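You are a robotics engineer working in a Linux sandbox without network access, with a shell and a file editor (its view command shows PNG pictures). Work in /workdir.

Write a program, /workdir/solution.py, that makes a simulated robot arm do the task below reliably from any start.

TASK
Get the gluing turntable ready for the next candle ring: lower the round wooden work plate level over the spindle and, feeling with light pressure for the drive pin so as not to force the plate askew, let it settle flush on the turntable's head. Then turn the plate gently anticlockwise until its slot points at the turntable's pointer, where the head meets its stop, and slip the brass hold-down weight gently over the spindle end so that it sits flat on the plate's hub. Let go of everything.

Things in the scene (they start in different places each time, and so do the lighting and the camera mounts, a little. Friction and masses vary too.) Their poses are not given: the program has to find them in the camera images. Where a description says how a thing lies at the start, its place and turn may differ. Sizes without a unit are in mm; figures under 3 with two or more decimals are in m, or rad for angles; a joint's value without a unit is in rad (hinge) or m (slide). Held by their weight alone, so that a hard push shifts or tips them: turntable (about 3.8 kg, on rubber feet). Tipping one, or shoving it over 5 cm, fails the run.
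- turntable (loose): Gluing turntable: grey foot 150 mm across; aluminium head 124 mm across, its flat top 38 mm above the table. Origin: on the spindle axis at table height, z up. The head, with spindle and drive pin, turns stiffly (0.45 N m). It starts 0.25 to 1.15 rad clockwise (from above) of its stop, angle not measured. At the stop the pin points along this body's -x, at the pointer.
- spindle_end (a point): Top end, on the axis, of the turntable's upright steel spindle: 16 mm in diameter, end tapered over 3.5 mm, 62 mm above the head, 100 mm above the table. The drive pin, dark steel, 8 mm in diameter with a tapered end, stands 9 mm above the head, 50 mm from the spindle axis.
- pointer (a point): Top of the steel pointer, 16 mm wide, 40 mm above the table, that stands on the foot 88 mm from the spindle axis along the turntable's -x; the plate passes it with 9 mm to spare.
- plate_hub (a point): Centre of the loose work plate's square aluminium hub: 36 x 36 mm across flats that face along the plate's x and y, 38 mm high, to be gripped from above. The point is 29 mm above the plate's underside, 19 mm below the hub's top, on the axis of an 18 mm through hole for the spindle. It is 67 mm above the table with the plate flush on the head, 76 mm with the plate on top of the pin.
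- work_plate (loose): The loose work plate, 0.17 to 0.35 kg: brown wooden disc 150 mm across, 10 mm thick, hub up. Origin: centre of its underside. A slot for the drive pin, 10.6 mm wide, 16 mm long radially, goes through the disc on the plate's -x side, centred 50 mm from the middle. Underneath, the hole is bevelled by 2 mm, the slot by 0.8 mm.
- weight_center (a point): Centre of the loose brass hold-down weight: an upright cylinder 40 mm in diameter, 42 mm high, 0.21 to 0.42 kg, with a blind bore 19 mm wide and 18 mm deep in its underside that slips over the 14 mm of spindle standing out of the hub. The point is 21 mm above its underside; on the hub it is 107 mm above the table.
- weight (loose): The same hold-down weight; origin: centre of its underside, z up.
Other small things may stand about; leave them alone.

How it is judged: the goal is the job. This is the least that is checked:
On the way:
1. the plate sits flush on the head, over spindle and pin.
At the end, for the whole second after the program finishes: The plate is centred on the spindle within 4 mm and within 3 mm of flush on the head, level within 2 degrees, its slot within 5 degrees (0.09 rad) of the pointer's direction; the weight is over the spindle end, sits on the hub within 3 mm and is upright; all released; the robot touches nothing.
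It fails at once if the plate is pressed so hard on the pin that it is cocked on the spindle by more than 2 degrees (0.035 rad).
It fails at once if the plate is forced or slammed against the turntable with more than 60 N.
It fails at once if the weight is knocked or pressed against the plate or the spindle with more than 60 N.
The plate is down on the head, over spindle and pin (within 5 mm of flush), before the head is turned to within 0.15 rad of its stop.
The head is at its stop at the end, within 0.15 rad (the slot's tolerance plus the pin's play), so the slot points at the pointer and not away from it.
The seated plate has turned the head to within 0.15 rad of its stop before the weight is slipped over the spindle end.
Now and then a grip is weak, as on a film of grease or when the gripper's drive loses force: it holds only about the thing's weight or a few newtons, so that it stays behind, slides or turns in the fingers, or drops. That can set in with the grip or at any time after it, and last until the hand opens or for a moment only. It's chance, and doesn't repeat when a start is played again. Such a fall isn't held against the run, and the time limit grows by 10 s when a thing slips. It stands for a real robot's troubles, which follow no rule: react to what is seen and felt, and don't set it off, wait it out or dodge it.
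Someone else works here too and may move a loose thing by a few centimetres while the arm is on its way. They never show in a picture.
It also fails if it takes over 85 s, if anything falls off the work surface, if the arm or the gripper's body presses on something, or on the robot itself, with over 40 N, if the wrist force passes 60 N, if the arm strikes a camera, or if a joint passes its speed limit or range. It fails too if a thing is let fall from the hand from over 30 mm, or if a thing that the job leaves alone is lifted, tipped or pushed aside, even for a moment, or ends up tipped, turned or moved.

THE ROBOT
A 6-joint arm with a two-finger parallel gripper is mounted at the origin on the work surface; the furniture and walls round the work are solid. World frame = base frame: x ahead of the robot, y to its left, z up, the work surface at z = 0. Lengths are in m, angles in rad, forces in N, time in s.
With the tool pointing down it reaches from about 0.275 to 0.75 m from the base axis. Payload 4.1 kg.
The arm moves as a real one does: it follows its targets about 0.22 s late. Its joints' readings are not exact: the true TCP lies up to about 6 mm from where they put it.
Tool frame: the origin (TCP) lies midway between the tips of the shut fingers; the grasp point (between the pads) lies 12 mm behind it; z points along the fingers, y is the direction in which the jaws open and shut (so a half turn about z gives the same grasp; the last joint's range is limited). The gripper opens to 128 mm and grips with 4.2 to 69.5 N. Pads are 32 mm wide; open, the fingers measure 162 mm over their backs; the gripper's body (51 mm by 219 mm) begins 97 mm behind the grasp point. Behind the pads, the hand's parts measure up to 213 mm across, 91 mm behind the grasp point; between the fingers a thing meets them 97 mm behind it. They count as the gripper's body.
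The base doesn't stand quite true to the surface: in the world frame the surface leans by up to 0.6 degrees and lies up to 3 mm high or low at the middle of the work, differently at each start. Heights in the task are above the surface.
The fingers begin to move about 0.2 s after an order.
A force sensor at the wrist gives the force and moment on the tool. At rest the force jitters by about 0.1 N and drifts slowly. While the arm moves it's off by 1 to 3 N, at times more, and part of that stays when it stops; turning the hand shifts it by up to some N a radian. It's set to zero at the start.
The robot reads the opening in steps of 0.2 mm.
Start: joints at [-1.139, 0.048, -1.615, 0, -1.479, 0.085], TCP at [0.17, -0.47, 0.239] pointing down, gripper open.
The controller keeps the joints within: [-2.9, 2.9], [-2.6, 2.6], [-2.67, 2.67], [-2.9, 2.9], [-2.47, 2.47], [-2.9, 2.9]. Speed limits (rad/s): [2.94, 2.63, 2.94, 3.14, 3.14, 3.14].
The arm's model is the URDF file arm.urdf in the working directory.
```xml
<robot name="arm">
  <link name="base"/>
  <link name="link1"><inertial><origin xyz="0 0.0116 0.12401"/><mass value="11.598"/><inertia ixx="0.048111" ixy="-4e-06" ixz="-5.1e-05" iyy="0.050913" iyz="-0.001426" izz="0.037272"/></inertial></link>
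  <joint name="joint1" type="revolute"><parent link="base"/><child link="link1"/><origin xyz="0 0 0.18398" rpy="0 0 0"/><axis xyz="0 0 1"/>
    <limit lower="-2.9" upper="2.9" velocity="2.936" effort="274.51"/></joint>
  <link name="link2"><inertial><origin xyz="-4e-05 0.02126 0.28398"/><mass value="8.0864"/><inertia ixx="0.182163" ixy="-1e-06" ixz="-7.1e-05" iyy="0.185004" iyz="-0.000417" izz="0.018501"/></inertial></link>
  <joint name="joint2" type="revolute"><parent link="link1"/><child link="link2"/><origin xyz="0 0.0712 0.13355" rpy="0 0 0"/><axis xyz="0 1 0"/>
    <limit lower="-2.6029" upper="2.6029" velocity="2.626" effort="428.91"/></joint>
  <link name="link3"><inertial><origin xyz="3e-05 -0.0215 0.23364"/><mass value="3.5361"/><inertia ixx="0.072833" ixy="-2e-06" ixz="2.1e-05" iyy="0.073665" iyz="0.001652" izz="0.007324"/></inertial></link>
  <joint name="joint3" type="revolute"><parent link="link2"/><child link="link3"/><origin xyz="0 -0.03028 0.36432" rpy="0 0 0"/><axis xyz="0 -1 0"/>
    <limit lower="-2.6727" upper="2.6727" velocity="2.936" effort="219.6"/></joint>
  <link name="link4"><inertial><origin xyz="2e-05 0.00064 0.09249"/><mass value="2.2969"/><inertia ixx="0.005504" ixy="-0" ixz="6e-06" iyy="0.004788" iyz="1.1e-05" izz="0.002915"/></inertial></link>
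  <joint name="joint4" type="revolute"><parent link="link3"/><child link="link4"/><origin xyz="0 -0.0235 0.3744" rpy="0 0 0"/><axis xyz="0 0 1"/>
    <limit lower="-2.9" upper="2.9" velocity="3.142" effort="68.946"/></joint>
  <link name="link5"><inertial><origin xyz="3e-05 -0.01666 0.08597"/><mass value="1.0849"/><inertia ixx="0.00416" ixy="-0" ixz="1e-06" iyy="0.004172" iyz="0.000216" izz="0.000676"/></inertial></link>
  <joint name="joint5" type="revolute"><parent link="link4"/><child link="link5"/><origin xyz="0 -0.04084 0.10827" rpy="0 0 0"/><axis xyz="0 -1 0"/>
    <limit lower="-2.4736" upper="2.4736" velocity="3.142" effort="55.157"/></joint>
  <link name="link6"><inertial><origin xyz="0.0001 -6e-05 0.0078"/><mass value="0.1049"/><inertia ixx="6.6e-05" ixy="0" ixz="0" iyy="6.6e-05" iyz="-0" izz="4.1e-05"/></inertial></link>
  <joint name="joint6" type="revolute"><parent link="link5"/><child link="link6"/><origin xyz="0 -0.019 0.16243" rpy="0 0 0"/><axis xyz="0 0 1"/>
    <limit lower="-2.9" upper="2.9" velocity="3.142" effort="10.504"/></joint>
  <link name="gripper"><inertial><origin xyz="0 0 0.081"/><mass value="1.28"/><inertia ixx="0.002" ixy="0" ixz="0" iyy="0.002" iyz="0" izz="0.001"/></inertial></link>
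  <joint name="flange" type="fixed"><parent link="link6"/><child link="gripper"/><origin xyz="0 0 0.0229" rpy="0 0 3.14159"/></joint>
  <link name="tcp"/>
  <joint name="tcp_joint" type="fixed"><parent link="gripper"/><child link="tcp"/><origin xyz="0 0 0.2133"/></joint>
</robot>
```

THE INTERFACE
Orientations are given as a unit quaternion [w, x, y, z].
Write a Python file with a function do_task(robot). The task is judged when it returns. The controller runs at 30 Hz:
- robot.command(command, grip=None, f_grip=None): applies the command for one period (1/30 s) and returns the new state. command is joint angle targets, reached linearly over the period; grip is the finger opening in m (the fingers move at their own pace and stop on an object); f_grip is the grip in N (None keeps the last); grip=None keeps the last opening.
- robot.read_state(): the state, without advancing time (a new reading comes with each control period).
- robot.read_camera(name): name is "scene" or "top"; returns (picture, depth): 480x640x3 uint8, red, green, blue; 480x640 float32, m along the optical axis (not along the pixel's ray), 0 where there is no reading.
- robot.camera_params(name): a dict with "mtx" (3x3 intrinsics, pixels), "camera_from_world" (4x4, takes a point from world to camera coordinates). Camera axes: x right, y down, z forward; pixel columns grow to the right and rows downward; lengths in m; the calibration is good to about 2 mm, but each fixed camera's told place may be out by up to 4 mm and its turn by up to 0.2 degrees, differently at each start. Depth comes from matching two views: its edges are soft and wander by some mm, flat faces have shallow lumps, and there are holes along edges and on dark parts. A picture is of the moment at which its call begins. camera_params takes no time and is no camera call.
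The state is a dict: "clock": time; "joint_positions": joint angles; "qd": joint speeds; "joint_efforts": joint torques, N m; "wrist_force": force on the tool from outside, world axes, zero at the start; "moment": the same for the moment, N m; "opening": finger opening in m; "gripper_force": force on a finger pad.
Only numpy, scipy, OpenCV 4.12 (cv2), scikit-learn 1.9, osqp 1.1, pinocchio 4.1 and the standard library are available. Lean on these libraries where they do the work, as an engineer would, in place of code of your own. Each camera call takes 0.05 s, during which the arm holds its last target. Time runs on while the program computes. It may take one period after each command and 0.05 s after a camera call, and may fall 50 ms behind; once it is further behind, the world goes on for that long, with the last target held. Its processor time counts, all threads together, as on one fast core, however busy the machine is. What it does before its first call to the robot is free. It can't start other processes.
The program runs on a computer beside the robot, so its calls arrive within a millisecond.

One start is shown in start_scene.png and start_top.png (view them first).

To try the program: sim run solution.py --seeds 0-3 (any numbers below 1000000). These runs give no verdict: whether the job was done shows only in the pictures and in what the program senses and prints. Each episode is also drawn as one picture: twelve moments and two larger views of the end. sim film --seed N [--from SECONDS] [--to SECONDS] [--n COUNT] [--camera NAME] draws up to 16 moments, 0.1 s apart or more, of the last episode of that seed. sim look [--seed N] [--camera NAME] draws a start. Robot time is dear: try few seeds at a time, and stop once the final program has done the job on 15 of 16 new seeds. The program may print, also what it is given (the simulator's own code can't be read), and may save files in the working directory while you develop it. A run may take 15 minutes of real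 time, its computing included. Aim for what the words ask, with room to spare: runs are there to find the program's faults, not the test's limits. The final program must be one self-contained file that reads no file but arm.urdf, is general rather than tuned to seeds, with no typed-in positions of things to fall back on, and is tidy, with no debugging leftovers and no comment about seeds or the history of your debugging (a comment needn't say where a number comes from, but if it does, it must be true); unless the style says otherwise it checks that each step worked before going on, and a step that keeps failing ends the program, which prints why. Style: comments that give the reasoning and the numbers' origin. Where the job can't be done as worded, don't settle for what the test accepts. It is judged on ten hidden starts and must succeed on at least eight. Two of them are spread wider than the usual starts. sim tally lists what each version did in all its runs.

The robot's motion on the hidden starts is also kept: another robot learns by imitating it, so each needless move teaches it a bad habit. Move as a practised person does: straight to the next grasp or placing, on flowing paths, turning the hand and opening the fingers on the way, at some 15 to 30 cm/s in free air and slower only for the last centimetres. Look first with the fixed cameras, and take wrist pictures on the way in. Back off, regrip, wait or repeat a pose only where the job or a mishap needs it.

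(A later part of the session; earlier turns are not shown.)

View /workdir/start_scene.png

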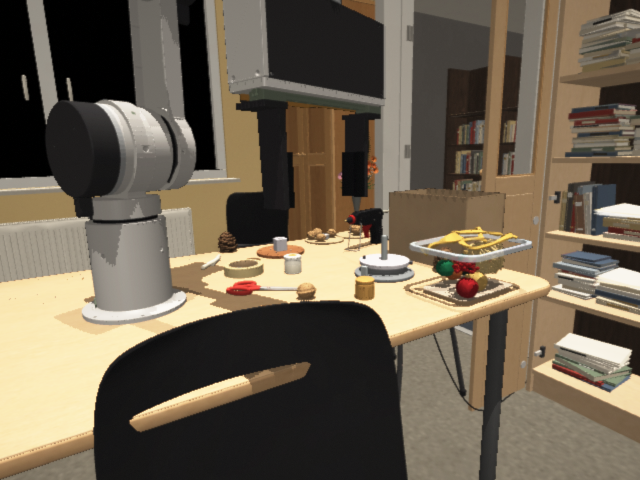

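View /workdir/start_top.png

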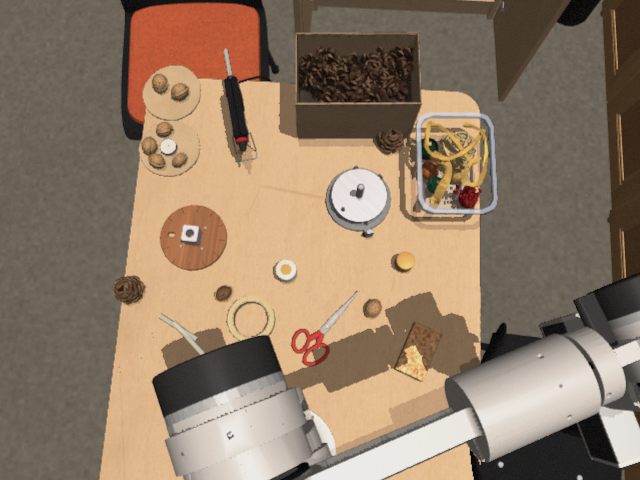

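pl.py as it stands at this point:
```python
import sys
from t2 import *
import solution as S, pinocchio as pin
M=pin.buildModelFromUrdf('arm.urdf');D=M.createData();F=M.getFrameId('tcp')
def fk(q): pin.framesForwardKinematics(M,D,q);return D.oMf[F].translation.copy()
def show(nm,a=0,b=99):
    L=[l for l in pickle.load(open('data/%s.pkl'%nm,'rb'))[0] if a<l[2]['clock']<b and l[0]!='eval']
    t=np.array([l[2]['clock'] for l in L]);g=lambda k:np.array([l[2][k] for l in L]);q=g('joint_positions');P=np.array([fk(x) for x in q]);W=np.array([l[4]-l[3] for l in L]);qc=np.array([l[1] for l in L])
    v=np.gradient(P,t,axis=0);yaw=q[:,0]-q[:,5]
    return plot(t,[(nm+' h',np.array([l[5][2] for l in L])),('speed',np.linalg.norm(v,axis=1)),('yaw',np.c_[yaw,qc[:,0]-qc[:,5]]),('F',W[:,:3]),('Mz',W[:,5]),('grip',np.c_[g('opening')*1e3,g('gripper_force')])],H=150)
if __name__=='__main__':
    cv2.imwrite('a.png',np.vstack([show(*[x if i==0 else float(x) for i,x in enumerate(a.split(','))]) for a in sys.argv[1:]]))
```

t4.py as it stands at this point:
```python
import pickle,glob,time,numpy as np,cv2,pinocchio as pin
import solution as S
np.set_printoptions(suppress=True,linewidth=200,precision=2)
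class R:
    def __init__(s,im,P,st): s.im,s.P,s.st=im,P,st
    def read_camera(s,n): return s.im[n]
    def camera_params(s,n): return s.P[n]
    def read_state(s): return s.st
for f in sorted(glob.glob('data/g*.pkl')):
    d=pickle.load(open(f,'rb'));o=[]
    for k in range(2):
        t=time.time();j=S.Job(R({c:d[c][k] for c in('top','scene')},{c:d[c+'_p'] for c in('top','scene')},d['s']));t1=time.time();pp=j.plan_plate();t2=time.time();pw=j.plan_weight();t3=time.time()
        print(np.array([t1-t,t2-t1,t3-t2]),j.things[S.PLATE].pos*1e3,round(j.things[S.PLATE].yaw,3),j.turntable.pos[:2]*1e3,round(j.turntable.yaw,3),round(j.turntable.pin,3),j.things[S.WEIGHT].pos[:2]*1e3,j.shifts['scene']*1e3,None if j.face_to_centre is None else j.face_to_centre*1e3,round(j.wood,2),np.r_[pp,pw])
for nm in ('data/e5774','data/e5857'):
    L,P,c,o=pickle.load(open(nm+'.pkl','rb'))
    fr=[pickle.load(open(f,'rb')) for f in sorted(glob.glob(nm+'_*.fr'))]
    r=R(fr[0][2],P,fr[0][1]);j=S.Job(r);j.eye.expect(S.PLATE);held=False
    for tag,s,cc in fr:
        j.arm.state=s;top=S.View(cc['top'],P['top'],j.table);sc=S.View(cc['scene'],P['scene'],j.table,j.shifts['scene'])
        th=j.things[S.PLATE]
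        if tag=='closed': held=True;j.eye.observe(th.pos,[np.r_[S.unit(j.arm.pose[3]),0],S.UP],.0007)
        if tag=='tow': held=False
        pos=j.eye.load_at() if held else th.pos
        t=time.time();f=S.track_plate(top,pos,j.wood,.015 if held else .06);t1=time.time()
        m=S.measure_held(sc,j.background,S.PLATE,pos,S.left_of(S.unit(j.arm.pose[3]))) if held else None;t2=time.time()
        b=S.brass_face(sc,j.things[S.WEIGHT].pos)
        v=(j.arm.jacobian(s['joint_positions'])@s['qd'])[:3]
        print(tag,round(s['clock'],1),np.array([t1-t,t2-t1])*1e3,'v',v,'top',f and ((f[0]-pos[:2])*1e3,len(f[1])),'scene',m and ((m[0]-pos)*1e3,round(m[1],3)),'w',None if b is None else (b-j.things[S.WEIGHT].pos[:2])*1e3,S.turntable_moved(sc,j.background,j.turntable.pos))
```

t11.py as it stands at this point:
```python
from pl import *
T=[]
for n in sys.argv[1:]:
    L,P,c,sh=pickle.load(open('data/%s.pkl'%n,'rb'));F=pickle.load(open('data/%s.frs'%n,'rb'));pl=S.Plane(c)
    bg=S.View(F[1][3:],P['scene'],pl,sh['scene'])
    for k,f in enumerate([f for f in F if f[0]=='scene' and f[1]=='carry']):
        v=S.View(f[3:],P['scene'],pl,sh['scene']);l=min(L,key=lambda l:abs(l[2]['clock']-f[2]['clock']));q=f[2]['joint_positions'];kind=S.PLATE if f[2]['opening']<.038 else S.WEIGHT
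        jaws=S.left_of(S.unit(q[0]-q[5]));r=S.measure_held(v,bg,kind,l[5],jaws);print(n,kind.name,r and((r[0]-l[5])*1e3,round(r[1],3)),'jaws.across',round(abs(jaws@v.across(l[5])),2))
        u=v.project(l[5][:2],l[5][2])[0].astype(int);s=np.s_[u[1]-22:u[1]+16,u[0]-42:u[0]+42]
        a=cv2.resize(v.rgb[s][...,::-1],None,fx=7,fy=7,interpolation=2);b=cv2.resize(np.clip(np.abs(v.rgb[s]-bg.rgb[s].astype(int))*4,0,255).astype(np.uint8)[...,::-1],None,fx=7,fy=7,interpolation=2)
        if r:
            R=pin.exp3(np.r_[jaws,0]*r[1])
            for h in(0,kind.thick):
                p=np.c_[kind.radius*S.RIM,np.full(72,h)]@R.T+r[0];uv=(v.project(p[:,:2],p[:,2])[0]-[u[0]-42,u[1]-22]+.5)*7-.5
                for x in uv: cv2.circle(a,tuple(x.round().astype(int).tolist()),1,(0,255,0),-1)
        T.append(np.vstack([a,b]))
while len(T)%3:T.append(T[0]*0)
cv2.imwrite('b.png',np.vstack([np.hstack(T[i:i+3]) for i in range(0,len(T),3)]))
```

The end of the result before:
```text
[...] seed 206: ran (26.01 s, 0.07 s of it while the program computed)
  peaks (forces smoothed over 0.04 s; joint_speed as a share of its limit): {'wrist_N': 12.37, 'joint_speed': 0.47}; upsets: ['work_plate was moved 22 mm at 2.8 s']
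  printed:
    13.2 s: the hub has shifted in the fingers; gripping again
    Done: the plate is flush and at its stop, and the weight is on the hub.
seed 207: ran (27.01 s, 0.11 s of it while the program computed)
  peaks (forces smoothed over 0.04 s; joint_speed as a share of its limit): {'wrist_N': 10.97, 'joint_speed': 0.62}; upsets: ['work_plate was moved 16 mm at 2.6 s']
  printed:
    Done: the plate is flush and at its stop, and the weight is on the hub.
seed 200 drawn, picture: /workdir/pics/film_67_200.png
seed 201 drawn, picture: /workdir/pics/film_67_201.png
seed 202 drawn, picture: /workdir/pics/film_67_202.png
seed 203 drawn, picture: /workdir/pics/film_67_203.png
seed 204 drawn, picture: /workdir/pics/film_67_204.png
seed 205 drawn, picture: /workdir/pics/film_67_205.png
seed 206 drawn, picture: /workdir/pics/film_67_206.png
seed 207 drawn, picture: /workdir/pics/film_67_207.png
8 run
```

```bash
cd /workdir; sim run solution.py --seeds 208-215 | grep -v drawn; cat > ends.py <<'E'
import glob,cv2,numpy as np
T=[]
for s in range(200,216):
    im=cv2.imread(sorted(glob.glob('pics/film_*_%d.png'%s))[-1]);b=im[675:]
    t=np.hstack([cv2.resize(b[110:270,220:420],None,fx=1.25,fy=1.25,interpolation=2),cv2.resize(b[190:290,890:1000],None,fx=2,fy=2,interpolation=2)]);cv2.putText(t,str(s),(3,14),0,.5,(255,255,255));T.append(t)
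cv2.imwrite('a.png',np.vstack([np.hstack(T[i:i+4]) for i in range(0,16,4)]))
E
python ends.py; grep -nE '^(def|class) |^# ---' solution.py; grep -c '^$' solution.py; wc solution.py
```

View /workdir/a.png

```text
seed 208: ran (25.88 s, 0.1 s of it while the program computed)
  peaks (forces smoothed over 0.04 s; joint_speed as a share of its limit): {'wrist_N': 14.46, 'joint_speed': 0.47}
  printed:
    16.7 s: the weight has gone from the scene camera's sight; trying again
    Done: the plate is flush and at its stop, and the weight is on the hub.
seed 209: ran (59.0 s, 0.1 s of it while the program computed)
  peaks (forces smoothed over 0.04 s; joint_speed as a share of its limit): {'wrist_N': 28.62, 'joint_speed': 0.32}
  printed:
    11.1 s: the plate sticks 16 mm above its seat; trying again
    24.8 s: the plate sticks 16 mm above its seat; trying again
    38.3 s: the plate sticks 17 mm above its seat; trying again
    51.9 s: the plate sticks 17 mm above its seat; trying again
    Stopped: the plate could not be placed in 4 tries
seed 210: ran (28.93 s, 0.07 s of it while the program computed)
  peaks (forces smoothed over 0.04 s; joint_speed as a share of its limit): {'wrist_N': 12.99, 'joint_speed': 0.44}; upsets: ['work_plate was moved 23 mm at 3.0 s']
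  printed:
    Done: the plate is flush and at its stop, and the weight is on the hub.
seed 211: ran (26.32 s, 0.08 s of it while the program computed)
  peaks (forces smoothed over 0.04 s; joint_speed as a share of its limit): {'wrist_N': 13.02, 'joint_speed': 0.44}; upsets: ['work_plate was moved 22 mm at 2.9 s']
  printed:
    Done: the plate is flush and at its stop, and the weight is on the hub.
seed 212: ran (37.58 s, 0.07 s of it while the program computed)
  peaks (forces smoothed over 0.04 s; joint_speed as a share of its limit): {'wrist_N': 28.85, 'joint_speed': 0.64}
  printed:
    7.9 s: the plate has shifted in the fingers; trying again
    Done: the plate is flush and at its stop, and the weight is on the hub.
seed 213: ran (26.22 s, 0.07 s of it while the program computed)
  peaks (forces smoothed over 0.04 s; joint_speed as a share of its limit): {'wrist_N': 14.74, 'joint_speed': 0.46}
  printed:
    Done: the plate is flush and at its stop, and the weight is on the hub.
seed 214: ran (28.32 s, 0.09 s of it while the program computed)
  peaks (forces smoothed over 0.04 s; joint_speed as a share of its limit): {'wrist_N': 11.63, 'joint_speed': 0.33}; upsets: ['work_plate was moved 24 mm at 2.6 s']
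  printed:
    5.5 s: the plate slipped out of the fingers; trying again
    Done: the plate is flush and at its stop, and the weight is on the hub.
seed 215: ran (28.4 s, 0.1 s of it while the program computed)
  peaks (forces smoothed over 0.04 s; joint_speed as a share of its limit): {'wrist_N': 14.06, 'joint_speed': 0.32}; upsets: ['work_plate was moved 25 mm at 2.3 s']
  printed:
    Done: the plate is flush and at its stop, and the weight is on the hub.
8 run
44:class Kind:
63:class Thing:
71:class Failure(Exception):
75:class Mishap(Exception):
79:class Lost(Mishap):
83:def unit(angle):
87:def left_of(v):
91:def wrap(angle, period=2 * np.pi):
95:def azimuth(p):
99:def deadband(v, width):
104:# ---------------------------------------------------------------- seeing
106:def redness(rgb):
111:def warmth(rgb):
116:def brassiness(rgb):
121:def silver(rgb):
126:def blue(rgb):
131:class Plane:
157:class View:
209:def sample(image, uv, method=cv2.INTER_LINEAR):
214:def ring_kernel(inner, outer, cell):
221:class Survey:
261:def steepest_fall(profiles, steps):
271:def find_edges(view, xy, normals, h, feature, reach):
277:def robust_fit(rows, offsets, strength, tol=0.001, ridge=1e-6):
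292:def fit_circle(view, xy, radius, top, bottom, feature):
305:def fit_hub(view, xy, h):
321:def patches(view, xy, angles, radius, h, deep, wide):
328:def find_turntable(view, survey):
353:def find_plate(view, survey, spindle, fallen=False):
383:def find_weight(view, survey, rests=(0.0,)):
401:def track_plate(view, pos, wood, reach):
428:def brass_face(view, pos):
444:def weight_seated(view, spindle):
453:def scene_shift(view, spindle):
475:def turntable_moved(view, before, spindle):
485:def measure_held(view, background, kind, pos, jaws):
554:# ---------------------------------------------------------------- moving
556:class Stroke:
572:class Arm:
707:def stroke_time(delta, ramp=0.45):
714:class HandEye:
763:# ---------------------------------------------------------------- the job
768:class Job:
1331:def do_task(robot):
196
 1336  8240 64591 solution.py
```

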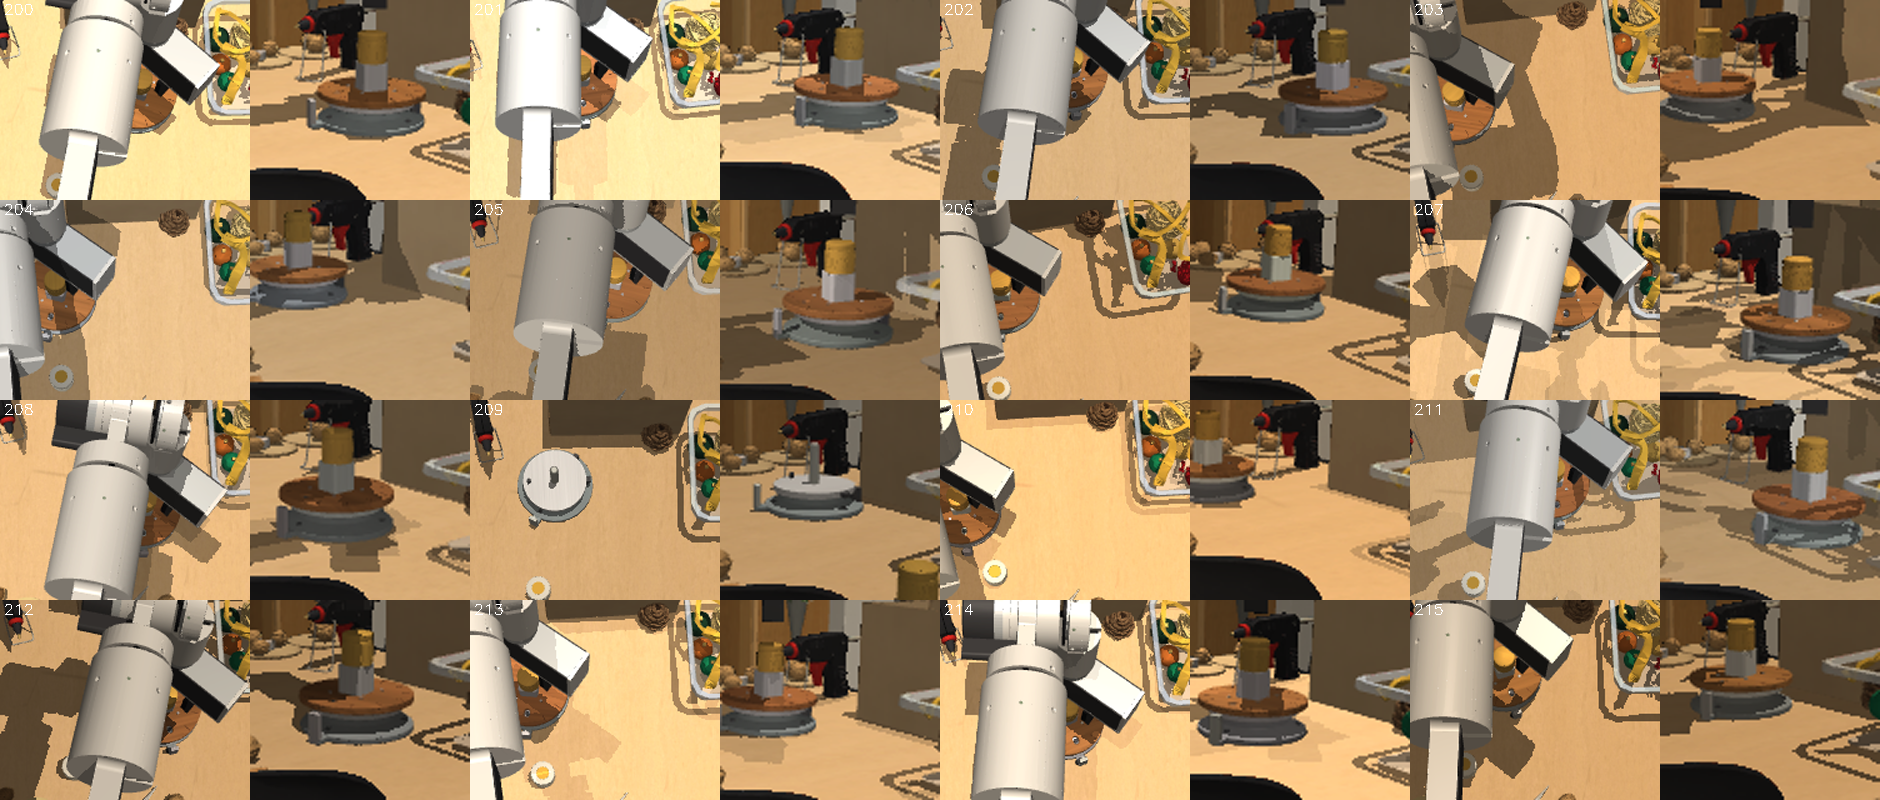

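```bash
cd /workdir; sim film --seed 209 --from 9 --to 11.5 --n 4 --camera scene; sim run dev.py --seeds 208-209 | grep -v drawn | head -70; sim run dev.py --seeds 212 | grep -v drawn
```

```text
picture: /workdir/pics/part_2_209.png
seed 208: ran (31.72 s, 0.14 s of it while the program computed)
  peaks (forces smoothed over 0.04 s; joint_speed as a share of its limit): {'wrist_N': 16.16, 'joint_speed': 0.47}
  printed:
    data/r500_173 sweep 0.31
    gaps plate 26 seat 76
    pick 0.2-4.5 load-axis [ 17.4 291.8   0. ] d [  0.1  -0.  -23.3]
       obs 5.0 [-0.   0.8  0. ] sig [1.2 1. ]
       obs 5.9 [-0.7  0.2  0. ] sig [1.3 1. ]
       obs 6.4 [0.1 0.7 0. ] sig [1.7 1. ]
       held tilt -0.006
       obs 6.7 [-0.1  0.1 -0.9] sig [0.8 1.5]
    carry 4.5-7.1 load-axis [ -0.1   0.7 115.8] d [  0.3  -0.  -23.2]
    lower 7.1-12.2 load-axis [-0.   0.  38.5] d [  0.3  -0.  -23.2]
       obs 12.3 [-0.  -0.  -0.5] sig 1.0
       obs 13.3 [-0.1 -1.2 -0.1] sig 1.0
    turn_to_stop 12.2-14.6 load-axis [ 0.   0.4 38.2] d [  0.8  -0.  -23.7]
    gap weight 40
    pick 14.8-16.7 load-axis [-178.9 -194.1   82.9] d [  0.   0. -19.]
    16.7 s: the weight has gone from the scene camera's sight; trying again
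    find_again 17.1-19.3 load-axis [-81.8  86.9 155.7] d [  0.   0. -19.]
    gap weight 40
    pick 19.3-22.5 load-axis [-189.  -201.5    0. ] d [ -0.8   0.  -20.1]
       held tilt 0.006
       obs 24.7 [-0.9  0.7 -0.2] sig [0.8 1.5]
    carry 22.5-25.1 load-axis [ -1.4   0.2 113.8] d [ -1.8  -0.  -20.2]
    lower 25.1-27.4 load-axis [ 0.1  0.  85.5] d [ -1.8  -0.  -20.2]
    DONE 28.4
    EVAL plate [-0.1  0.9] slot-pointer 0.014 weight [ 1.4 -2.1] top 130.2
seed 209: ran (37.54 s, 0.16 s of it while the program computed)
  peaks (forces smoothed over 0.04 s; joint_speed as a share of its limit): {'wrist_N': 22.06, 'joint_speed': 0.29}
  printed:
    data/r596_279 sweep 1.02
    gaps plate 104 seat -3
    pick 0.2-4.8 load-axis [-128.8  274.     0. ] d [ -0.6  -0.  -23.3]
       obs 5.3 [ 0.  -2.3  0. ] sig [1.6 1. ]
       obs 6.2 [ 0.  -1.3  0. ] sig [2.1 1. ]
       obs 6.7 [ 0.2 -0.5  0. ] sig [1.6 1. ]
       held tilt 0.003
       obs 7.0 [ 0.7 -0.6 -0.6] sig [0.8 1.5]
    carry 4.8-7.4 load-axis [  0.3   0.3 116.1] d [ -1.6  -0.  -23.5]
    lower 7.4-12.6 load-axis [ 0.1 -0.  37.7] d [ -1.6  -0.  -23.5]
       obs 12.7 [-0.1  0.1  0.4] sig 1.0
       obs 13.6 [-1.7  0.1 -0.1] sig 1.0
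       obs 14.1 [-1.2 -0.2 -0.1] sig 1.0
       obs 14.6 [-1.  -0.3 -0. ] sig 1.0
    turn_to_stop 12.6-14.7 load-axis [-0.3  0.4 38. ] d [ -1.1   0.1 -23. ]
    14.7 s: the head jams before its stop; trying again
    find_again 15.0-17.5 load-axis [-277.8  263.2  146.6] d [ -1.1   0.1 -23. ]
    gaps plate 50 seat 50
    pick 17.5-20.6 load-axis [ 0.3  0.6 38. ] d [ -0.9  -0.  -23.2]
       obs 20.6 [-0.3 -0.6  0. ] sig 1.0
    22.6 s: the hub has shifted in the fingers; gripping again
    turn_to_stop 20.6-24.1 load-axis [-0.   1.6 36.6] d [ -0.7  -0.  -23.2]
    gap weight 26
    pick 24.4-27.9 load-axis [-151.3 -358.     0. ] d [ -0.7   0.  -20.2]
       held tilt -0.000
       obs 30.4 [-0.   0.  -1.4] sig [0.8 1.5]
    carry 27.9-30.8 load-axis [ -0.7  -0.5 113.5] d [ -0.8  -0.  -20.5]
    lower 30.8-33.0 load-axis [ 0.1  0.  86.2] d [ -0.8  -0.  -20.5]
    DONE 34.0
    EVAL plate [-0.   1.1] slot-pointer -0.015 weight [ 0.2 -0.8] top 125.9
2 run
seed 212: ran (39.53 s, 0.12 s of it while the program computed)
  peaks (forces smoothed over 0.04 s; joint_speed as a share of its limit): {'wrist_N': 27.96, 'joint_speed': 0.64}
  printed:
    data/r507_245 sweep 1.00
    gaps plate 84 seat 45
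    pick 0.2-4.7 load-axis [ -3.9 387.4   0. ] d [  0.7  -0.  -23.3]
       obs 5.2 [ 1.7 -1.3  0. ] sig [1. 1.]
       obs 7.1 [5.5 3.4 0. ] sig [1.5 1. ]
       obs 7.6 [ 0.5 -1.8  0. ] sig [1.3 1. ]
       held tilt 0.055
       obs 7.9 [ 0.1 -0.1 -3.3] sig [0.8 1.5]
    carry 4.7-7.9 load-axis [  5.5   3.  127.8] d [  3.9   0.  -24.8]
    7.9 s: the plate has shifted in the fingers; trying again
    put_back 7.9-13.2 load-axis [ -4.2 387.7  -0.8] d [  3.9   0.  -24.8]
    gaps plate 84 seat 45
    pick 14.2-15.8 load-axis [ -4.1 387.6   0. ] d [  0.7  -0.  -23.2]
       obs 16.4 [0.  0.1 0. ] sig [1. 1.]
       obs 18.2 [-0.7  1.4  0. ] sig [1.7 1. ]
       obs 18.7 [-0.5 -0.8  0. ] sig [1.3 1. ]
       held tilt 0.013
       obs 19.0 [ 0.1 -0.1 -1.5] sig [0.8 1.5]
    carry 15.8-19.4 load-axis [ -0.4   0.4 113.9] d [  0.3   0.  -23.5]
    lower 19.4-24.3 load-axis [ 0.7  0.7 39.5] d [  0.3   0.  -23.5]
       obs 24.4 [-0.8 -0.7 -1.5] sig 1.0
       obs 25.3 [-0.7 -0.9 -0.2] sig 1.0
       obs 25.8 [-0.6 -0.6 -0.1] sig 1.0
       obs 26.4 [-0.5 -0.6 -0.1] sig 1.0
    turn_to_stop 24.3-27.7 load-axis [ 0.1  0.2 38.3] d [ -1.1   0.1 -25.2]
    gap weight 30
    pick 27.9-30.7 load-axis [-125.1 -138.5    0. ] d [  0.7   0.  -20.2]
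       held tilt -0.008
       obs 32.5 [-1.1  0.9  0.7] sig [0.8 1.5]
    carry 30.7-32.9 load-axis [ -1.3   0.1 115.1] d [  1.8   0.  -20.5]
    lower 32.9-35.2 load-axis [ 0.1 -0.1 85.7] d [  1.8   0.  -20.5]
    DONE 36.2
    EVAL plate [0.1 0.9] slot-pointer 0.005 weight [ 0.3 -2.1] top 126.4
1 run
```

```bash
cd /workdir; python t11.py r507_245; cat > t15.py <<'E'
from pl import *
exec(open('t4.py').read().split("for f in sorted")[0])
n='r596_279';L,P,c,sh=pickle.load(open('data/%s.pkl'%n,'rb'));F=pickle.load(open('data/%s.frs'%n,'rb'))
j=S.Job(R(dict(top=F[0][3:],scene=F[1][3:]),P,F[0][2]));t=j.turntable;print(t,j.things[S.PLATE],j.plan_plate())
for k in range(2):
  for h in(.06,.066,.07,.074): print(k,h,[round(1e3*j.clearance(np.r_[t.pos+[0,0,h],t.pin+k*np.pi/2+a])) for a in np.linspace(0,1.07,8)])
o=j.obstacles;m=(o[:,0]>.66)&(o[:,0]<.76)&(np.abs(o[:,1]+.05)<.1)&(o[:,2]>.15);print(np.percentile(o[m,2],[50,90,99]),np.percentile(o[m,0],[1,10,50]))
for l in L:
    if 14.2<l[2]['clock']<14.9: q=l[2]['joint_positions'];print(round(l[2]['clock'],2),round(q[0]-q[5],2),l[4]-l[3],fk(q)*1e3)
v=S.View(F[1][3:],P['scene'],j.table,sh['scene']);p,_=v.cloud();m=(p[:,0]>.66)&(p[:,0]<.74)&(np.abs(p[:,1]+.05)<.1)&(p[:,2]>.12)&(p[:,2]<.22);print(np.percentile(p[m,2],[50,90,99]),np.percentile(p[m,0],[1,10,50]))
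n='r500_173';L,P,c,sh=pickle.load(open('data/%s.pkl'%n,'rb'));F=pickle.load(open('data/%s.frs'%n,'rb'))
j=S.Job(R(dict(top=F[0][3:],scene=F[1][3:]),P,F[0][2]));w=j.things[S.WEIGHT].pos;print(w,j.face_to_centre);T=[]
for f in F:
    if f[0]=='scene' and f[1] in('','pick'):
        v=S.View(f[3:],P['scene'],j.table,sh['scene']);print(f[1],S.brass_face(v,w));u=v.project(w[:2],.03)[0].astype(int);T.append(cv2.resize(v.rgb[u[1]-35:u[1]+25,u[0]-30:u[0]+30,::-1],None,fx=5,fy=5))
cv2.imwrite('a.png',np.hstack(T))
E
python t15.py
```

View /workdir/pics/part_2_209.png

View /workdir/a.png

View /workdir/b.png

```text
r507_245 plate (array([-0.01,  0.01, -3.97]), np.float64(0.054)) jaws.across 1.0
r507_245 plate (array([ 0.06, -0.05, -1.59]), np.float64(0.009)) jaws.across 1.0
r507_245 weight (array([-1.15,  0.97,  0.72]), np.float64(-0.008)) jaws.across 0.01
Thing(pos=array([0.6 , 0.01, 0.  ]), yaw=np.float64(2.7172415430105037), pin=np.float64(1.6932415430105026), lean=array([0., 0.]), sigma=0.0007) Thing(pos=array([0.47, 0.28, 0.  ]), yaw=np.float64(1.4029102086331724), pin=0.0, lean=array([-0., -0.]), sigma=0.0007) (np.float64(-0.16788611816172416), np.float64(0.12244521621560622))
0 0.06 [-4, 3, 17, 31, 44, 50, 50, 50]
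0 0.066 [-3, 5, 17, 31, 44, 55, 56, 56]
0 0.07 [-1, 6, 17, 31, 44, 56, 60, 60]
0 0.074 [2, 7, 19, 32, 44, 56, 64, 64]
1 0.06 [52, 53, 34, 22, 10, 3, -1, -3]
1 0.066 [57, 53, 34, 22, 10, 3, 0, -2]
1 0.07 [60, 53, 34, 22, 10, 3, 1, -2]
1 0.074 [63, 53, 34, 22, 12, 5, 2, -1]
[0.16 0.18 0.18] [0.7  0.7  0.72]
14.23 0.84 [ 1.97  1.4   2.98  0.24 -0.38 -0.41] [599.45  10.35  60.33]
14.27 0.86 [ 2.19  0.92  3.69  0.17 -0.37 -0.4 ] [599.4   10.37  60.29]
14.3 0.88 [ 2.52  0.82  3.82  0.17 -0.34 -0.41] [599.4   10.39  60.29]
14.33 0.9 [ 2.45  0.73  4.39  0.17 -0.33 -0.39] [599.38  10.43  60.31]
14.37 0.92 [ 2.35  0.7   4.21  0.16 -0.32 -0.38] [599.37  10.45  60.3 ]
14.4 0.94 [ 2.45  1.27  4.41  0.16 -0.31 -0.4 ] [599.36  10.48  60.28]
14.43 0.96 [ 2.3   1.17  3.72  0.17 -0.29 -0.38] [599.36  10.49  60.29]
14.47 0.98 [ 2.29  1.05  3.58  0.15 -0.29 -0.38] [599.34  10.51  60.29]
14.5 1.0 [ 1.7   0.59  3.88  0.14 -0.28 -0.38] [599.33  10.53  60.3 ]
14.53 1.01 [ 2.42  0.35  4.16  0.12 -0.27 -0.38] [599.31  10.55  60.28]
14.57 1.03 [ 2.29 -0.27  3.71  0.11 -0.27 -0.38] [599.33  10.56  60.3 ]
14.6 1.05 [ 2.01  0.59  3.75  0.09 -0.26 -0.38] [599.29  10.58  60.29]
14.63 1.06 [ 2.25  0.02  3.94  0.11 -0.26 -0.36] [599.31  10.58  60.29]
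14.67 1.07 [ 2.17 -0.25  4.32  0.08 -0.23 -0.37] [599.14  10.62  60.28]
14.7 1.09 [-2.88  0.33  5.44  0.36 -0.18 -0.8 ] [598.79  10.62  60.26]
14.73 1.1 [-6.65  2.29  6.71  0.84 -0.12 -1.18] [598.37  10.68  60.28]
14.77 1.11 [-9.74  3.1   7.79  1.02  0.07 -1.38] [597.97  10.75  60.23]
14.8 1.12 [-12.47   0.55   8.1    0.5    0.26  -1.55] [597.64  10.67  60.24]
14.83 1.12 [-15.34  -2.95   8.28   0.08   0.18  -1.81] [597.37  10.61  60.2 ]
14.87 1.13 [-15.81  -6.38   7.51  -0.52   0.12  -2.07] [597.23  10.46  60.17]
[0.15 0.18 0.18] [0.7  0.71 0.71]
[ 0.31 -0.32  0.  ] [-0.01 -0.01]
 [ 0.32 -0.3 ]
 [ 0.32 -0.31]
pick None
 None
pick [ 0.32 -0.31]
pick [ 0.32 -0.31]
 None
```

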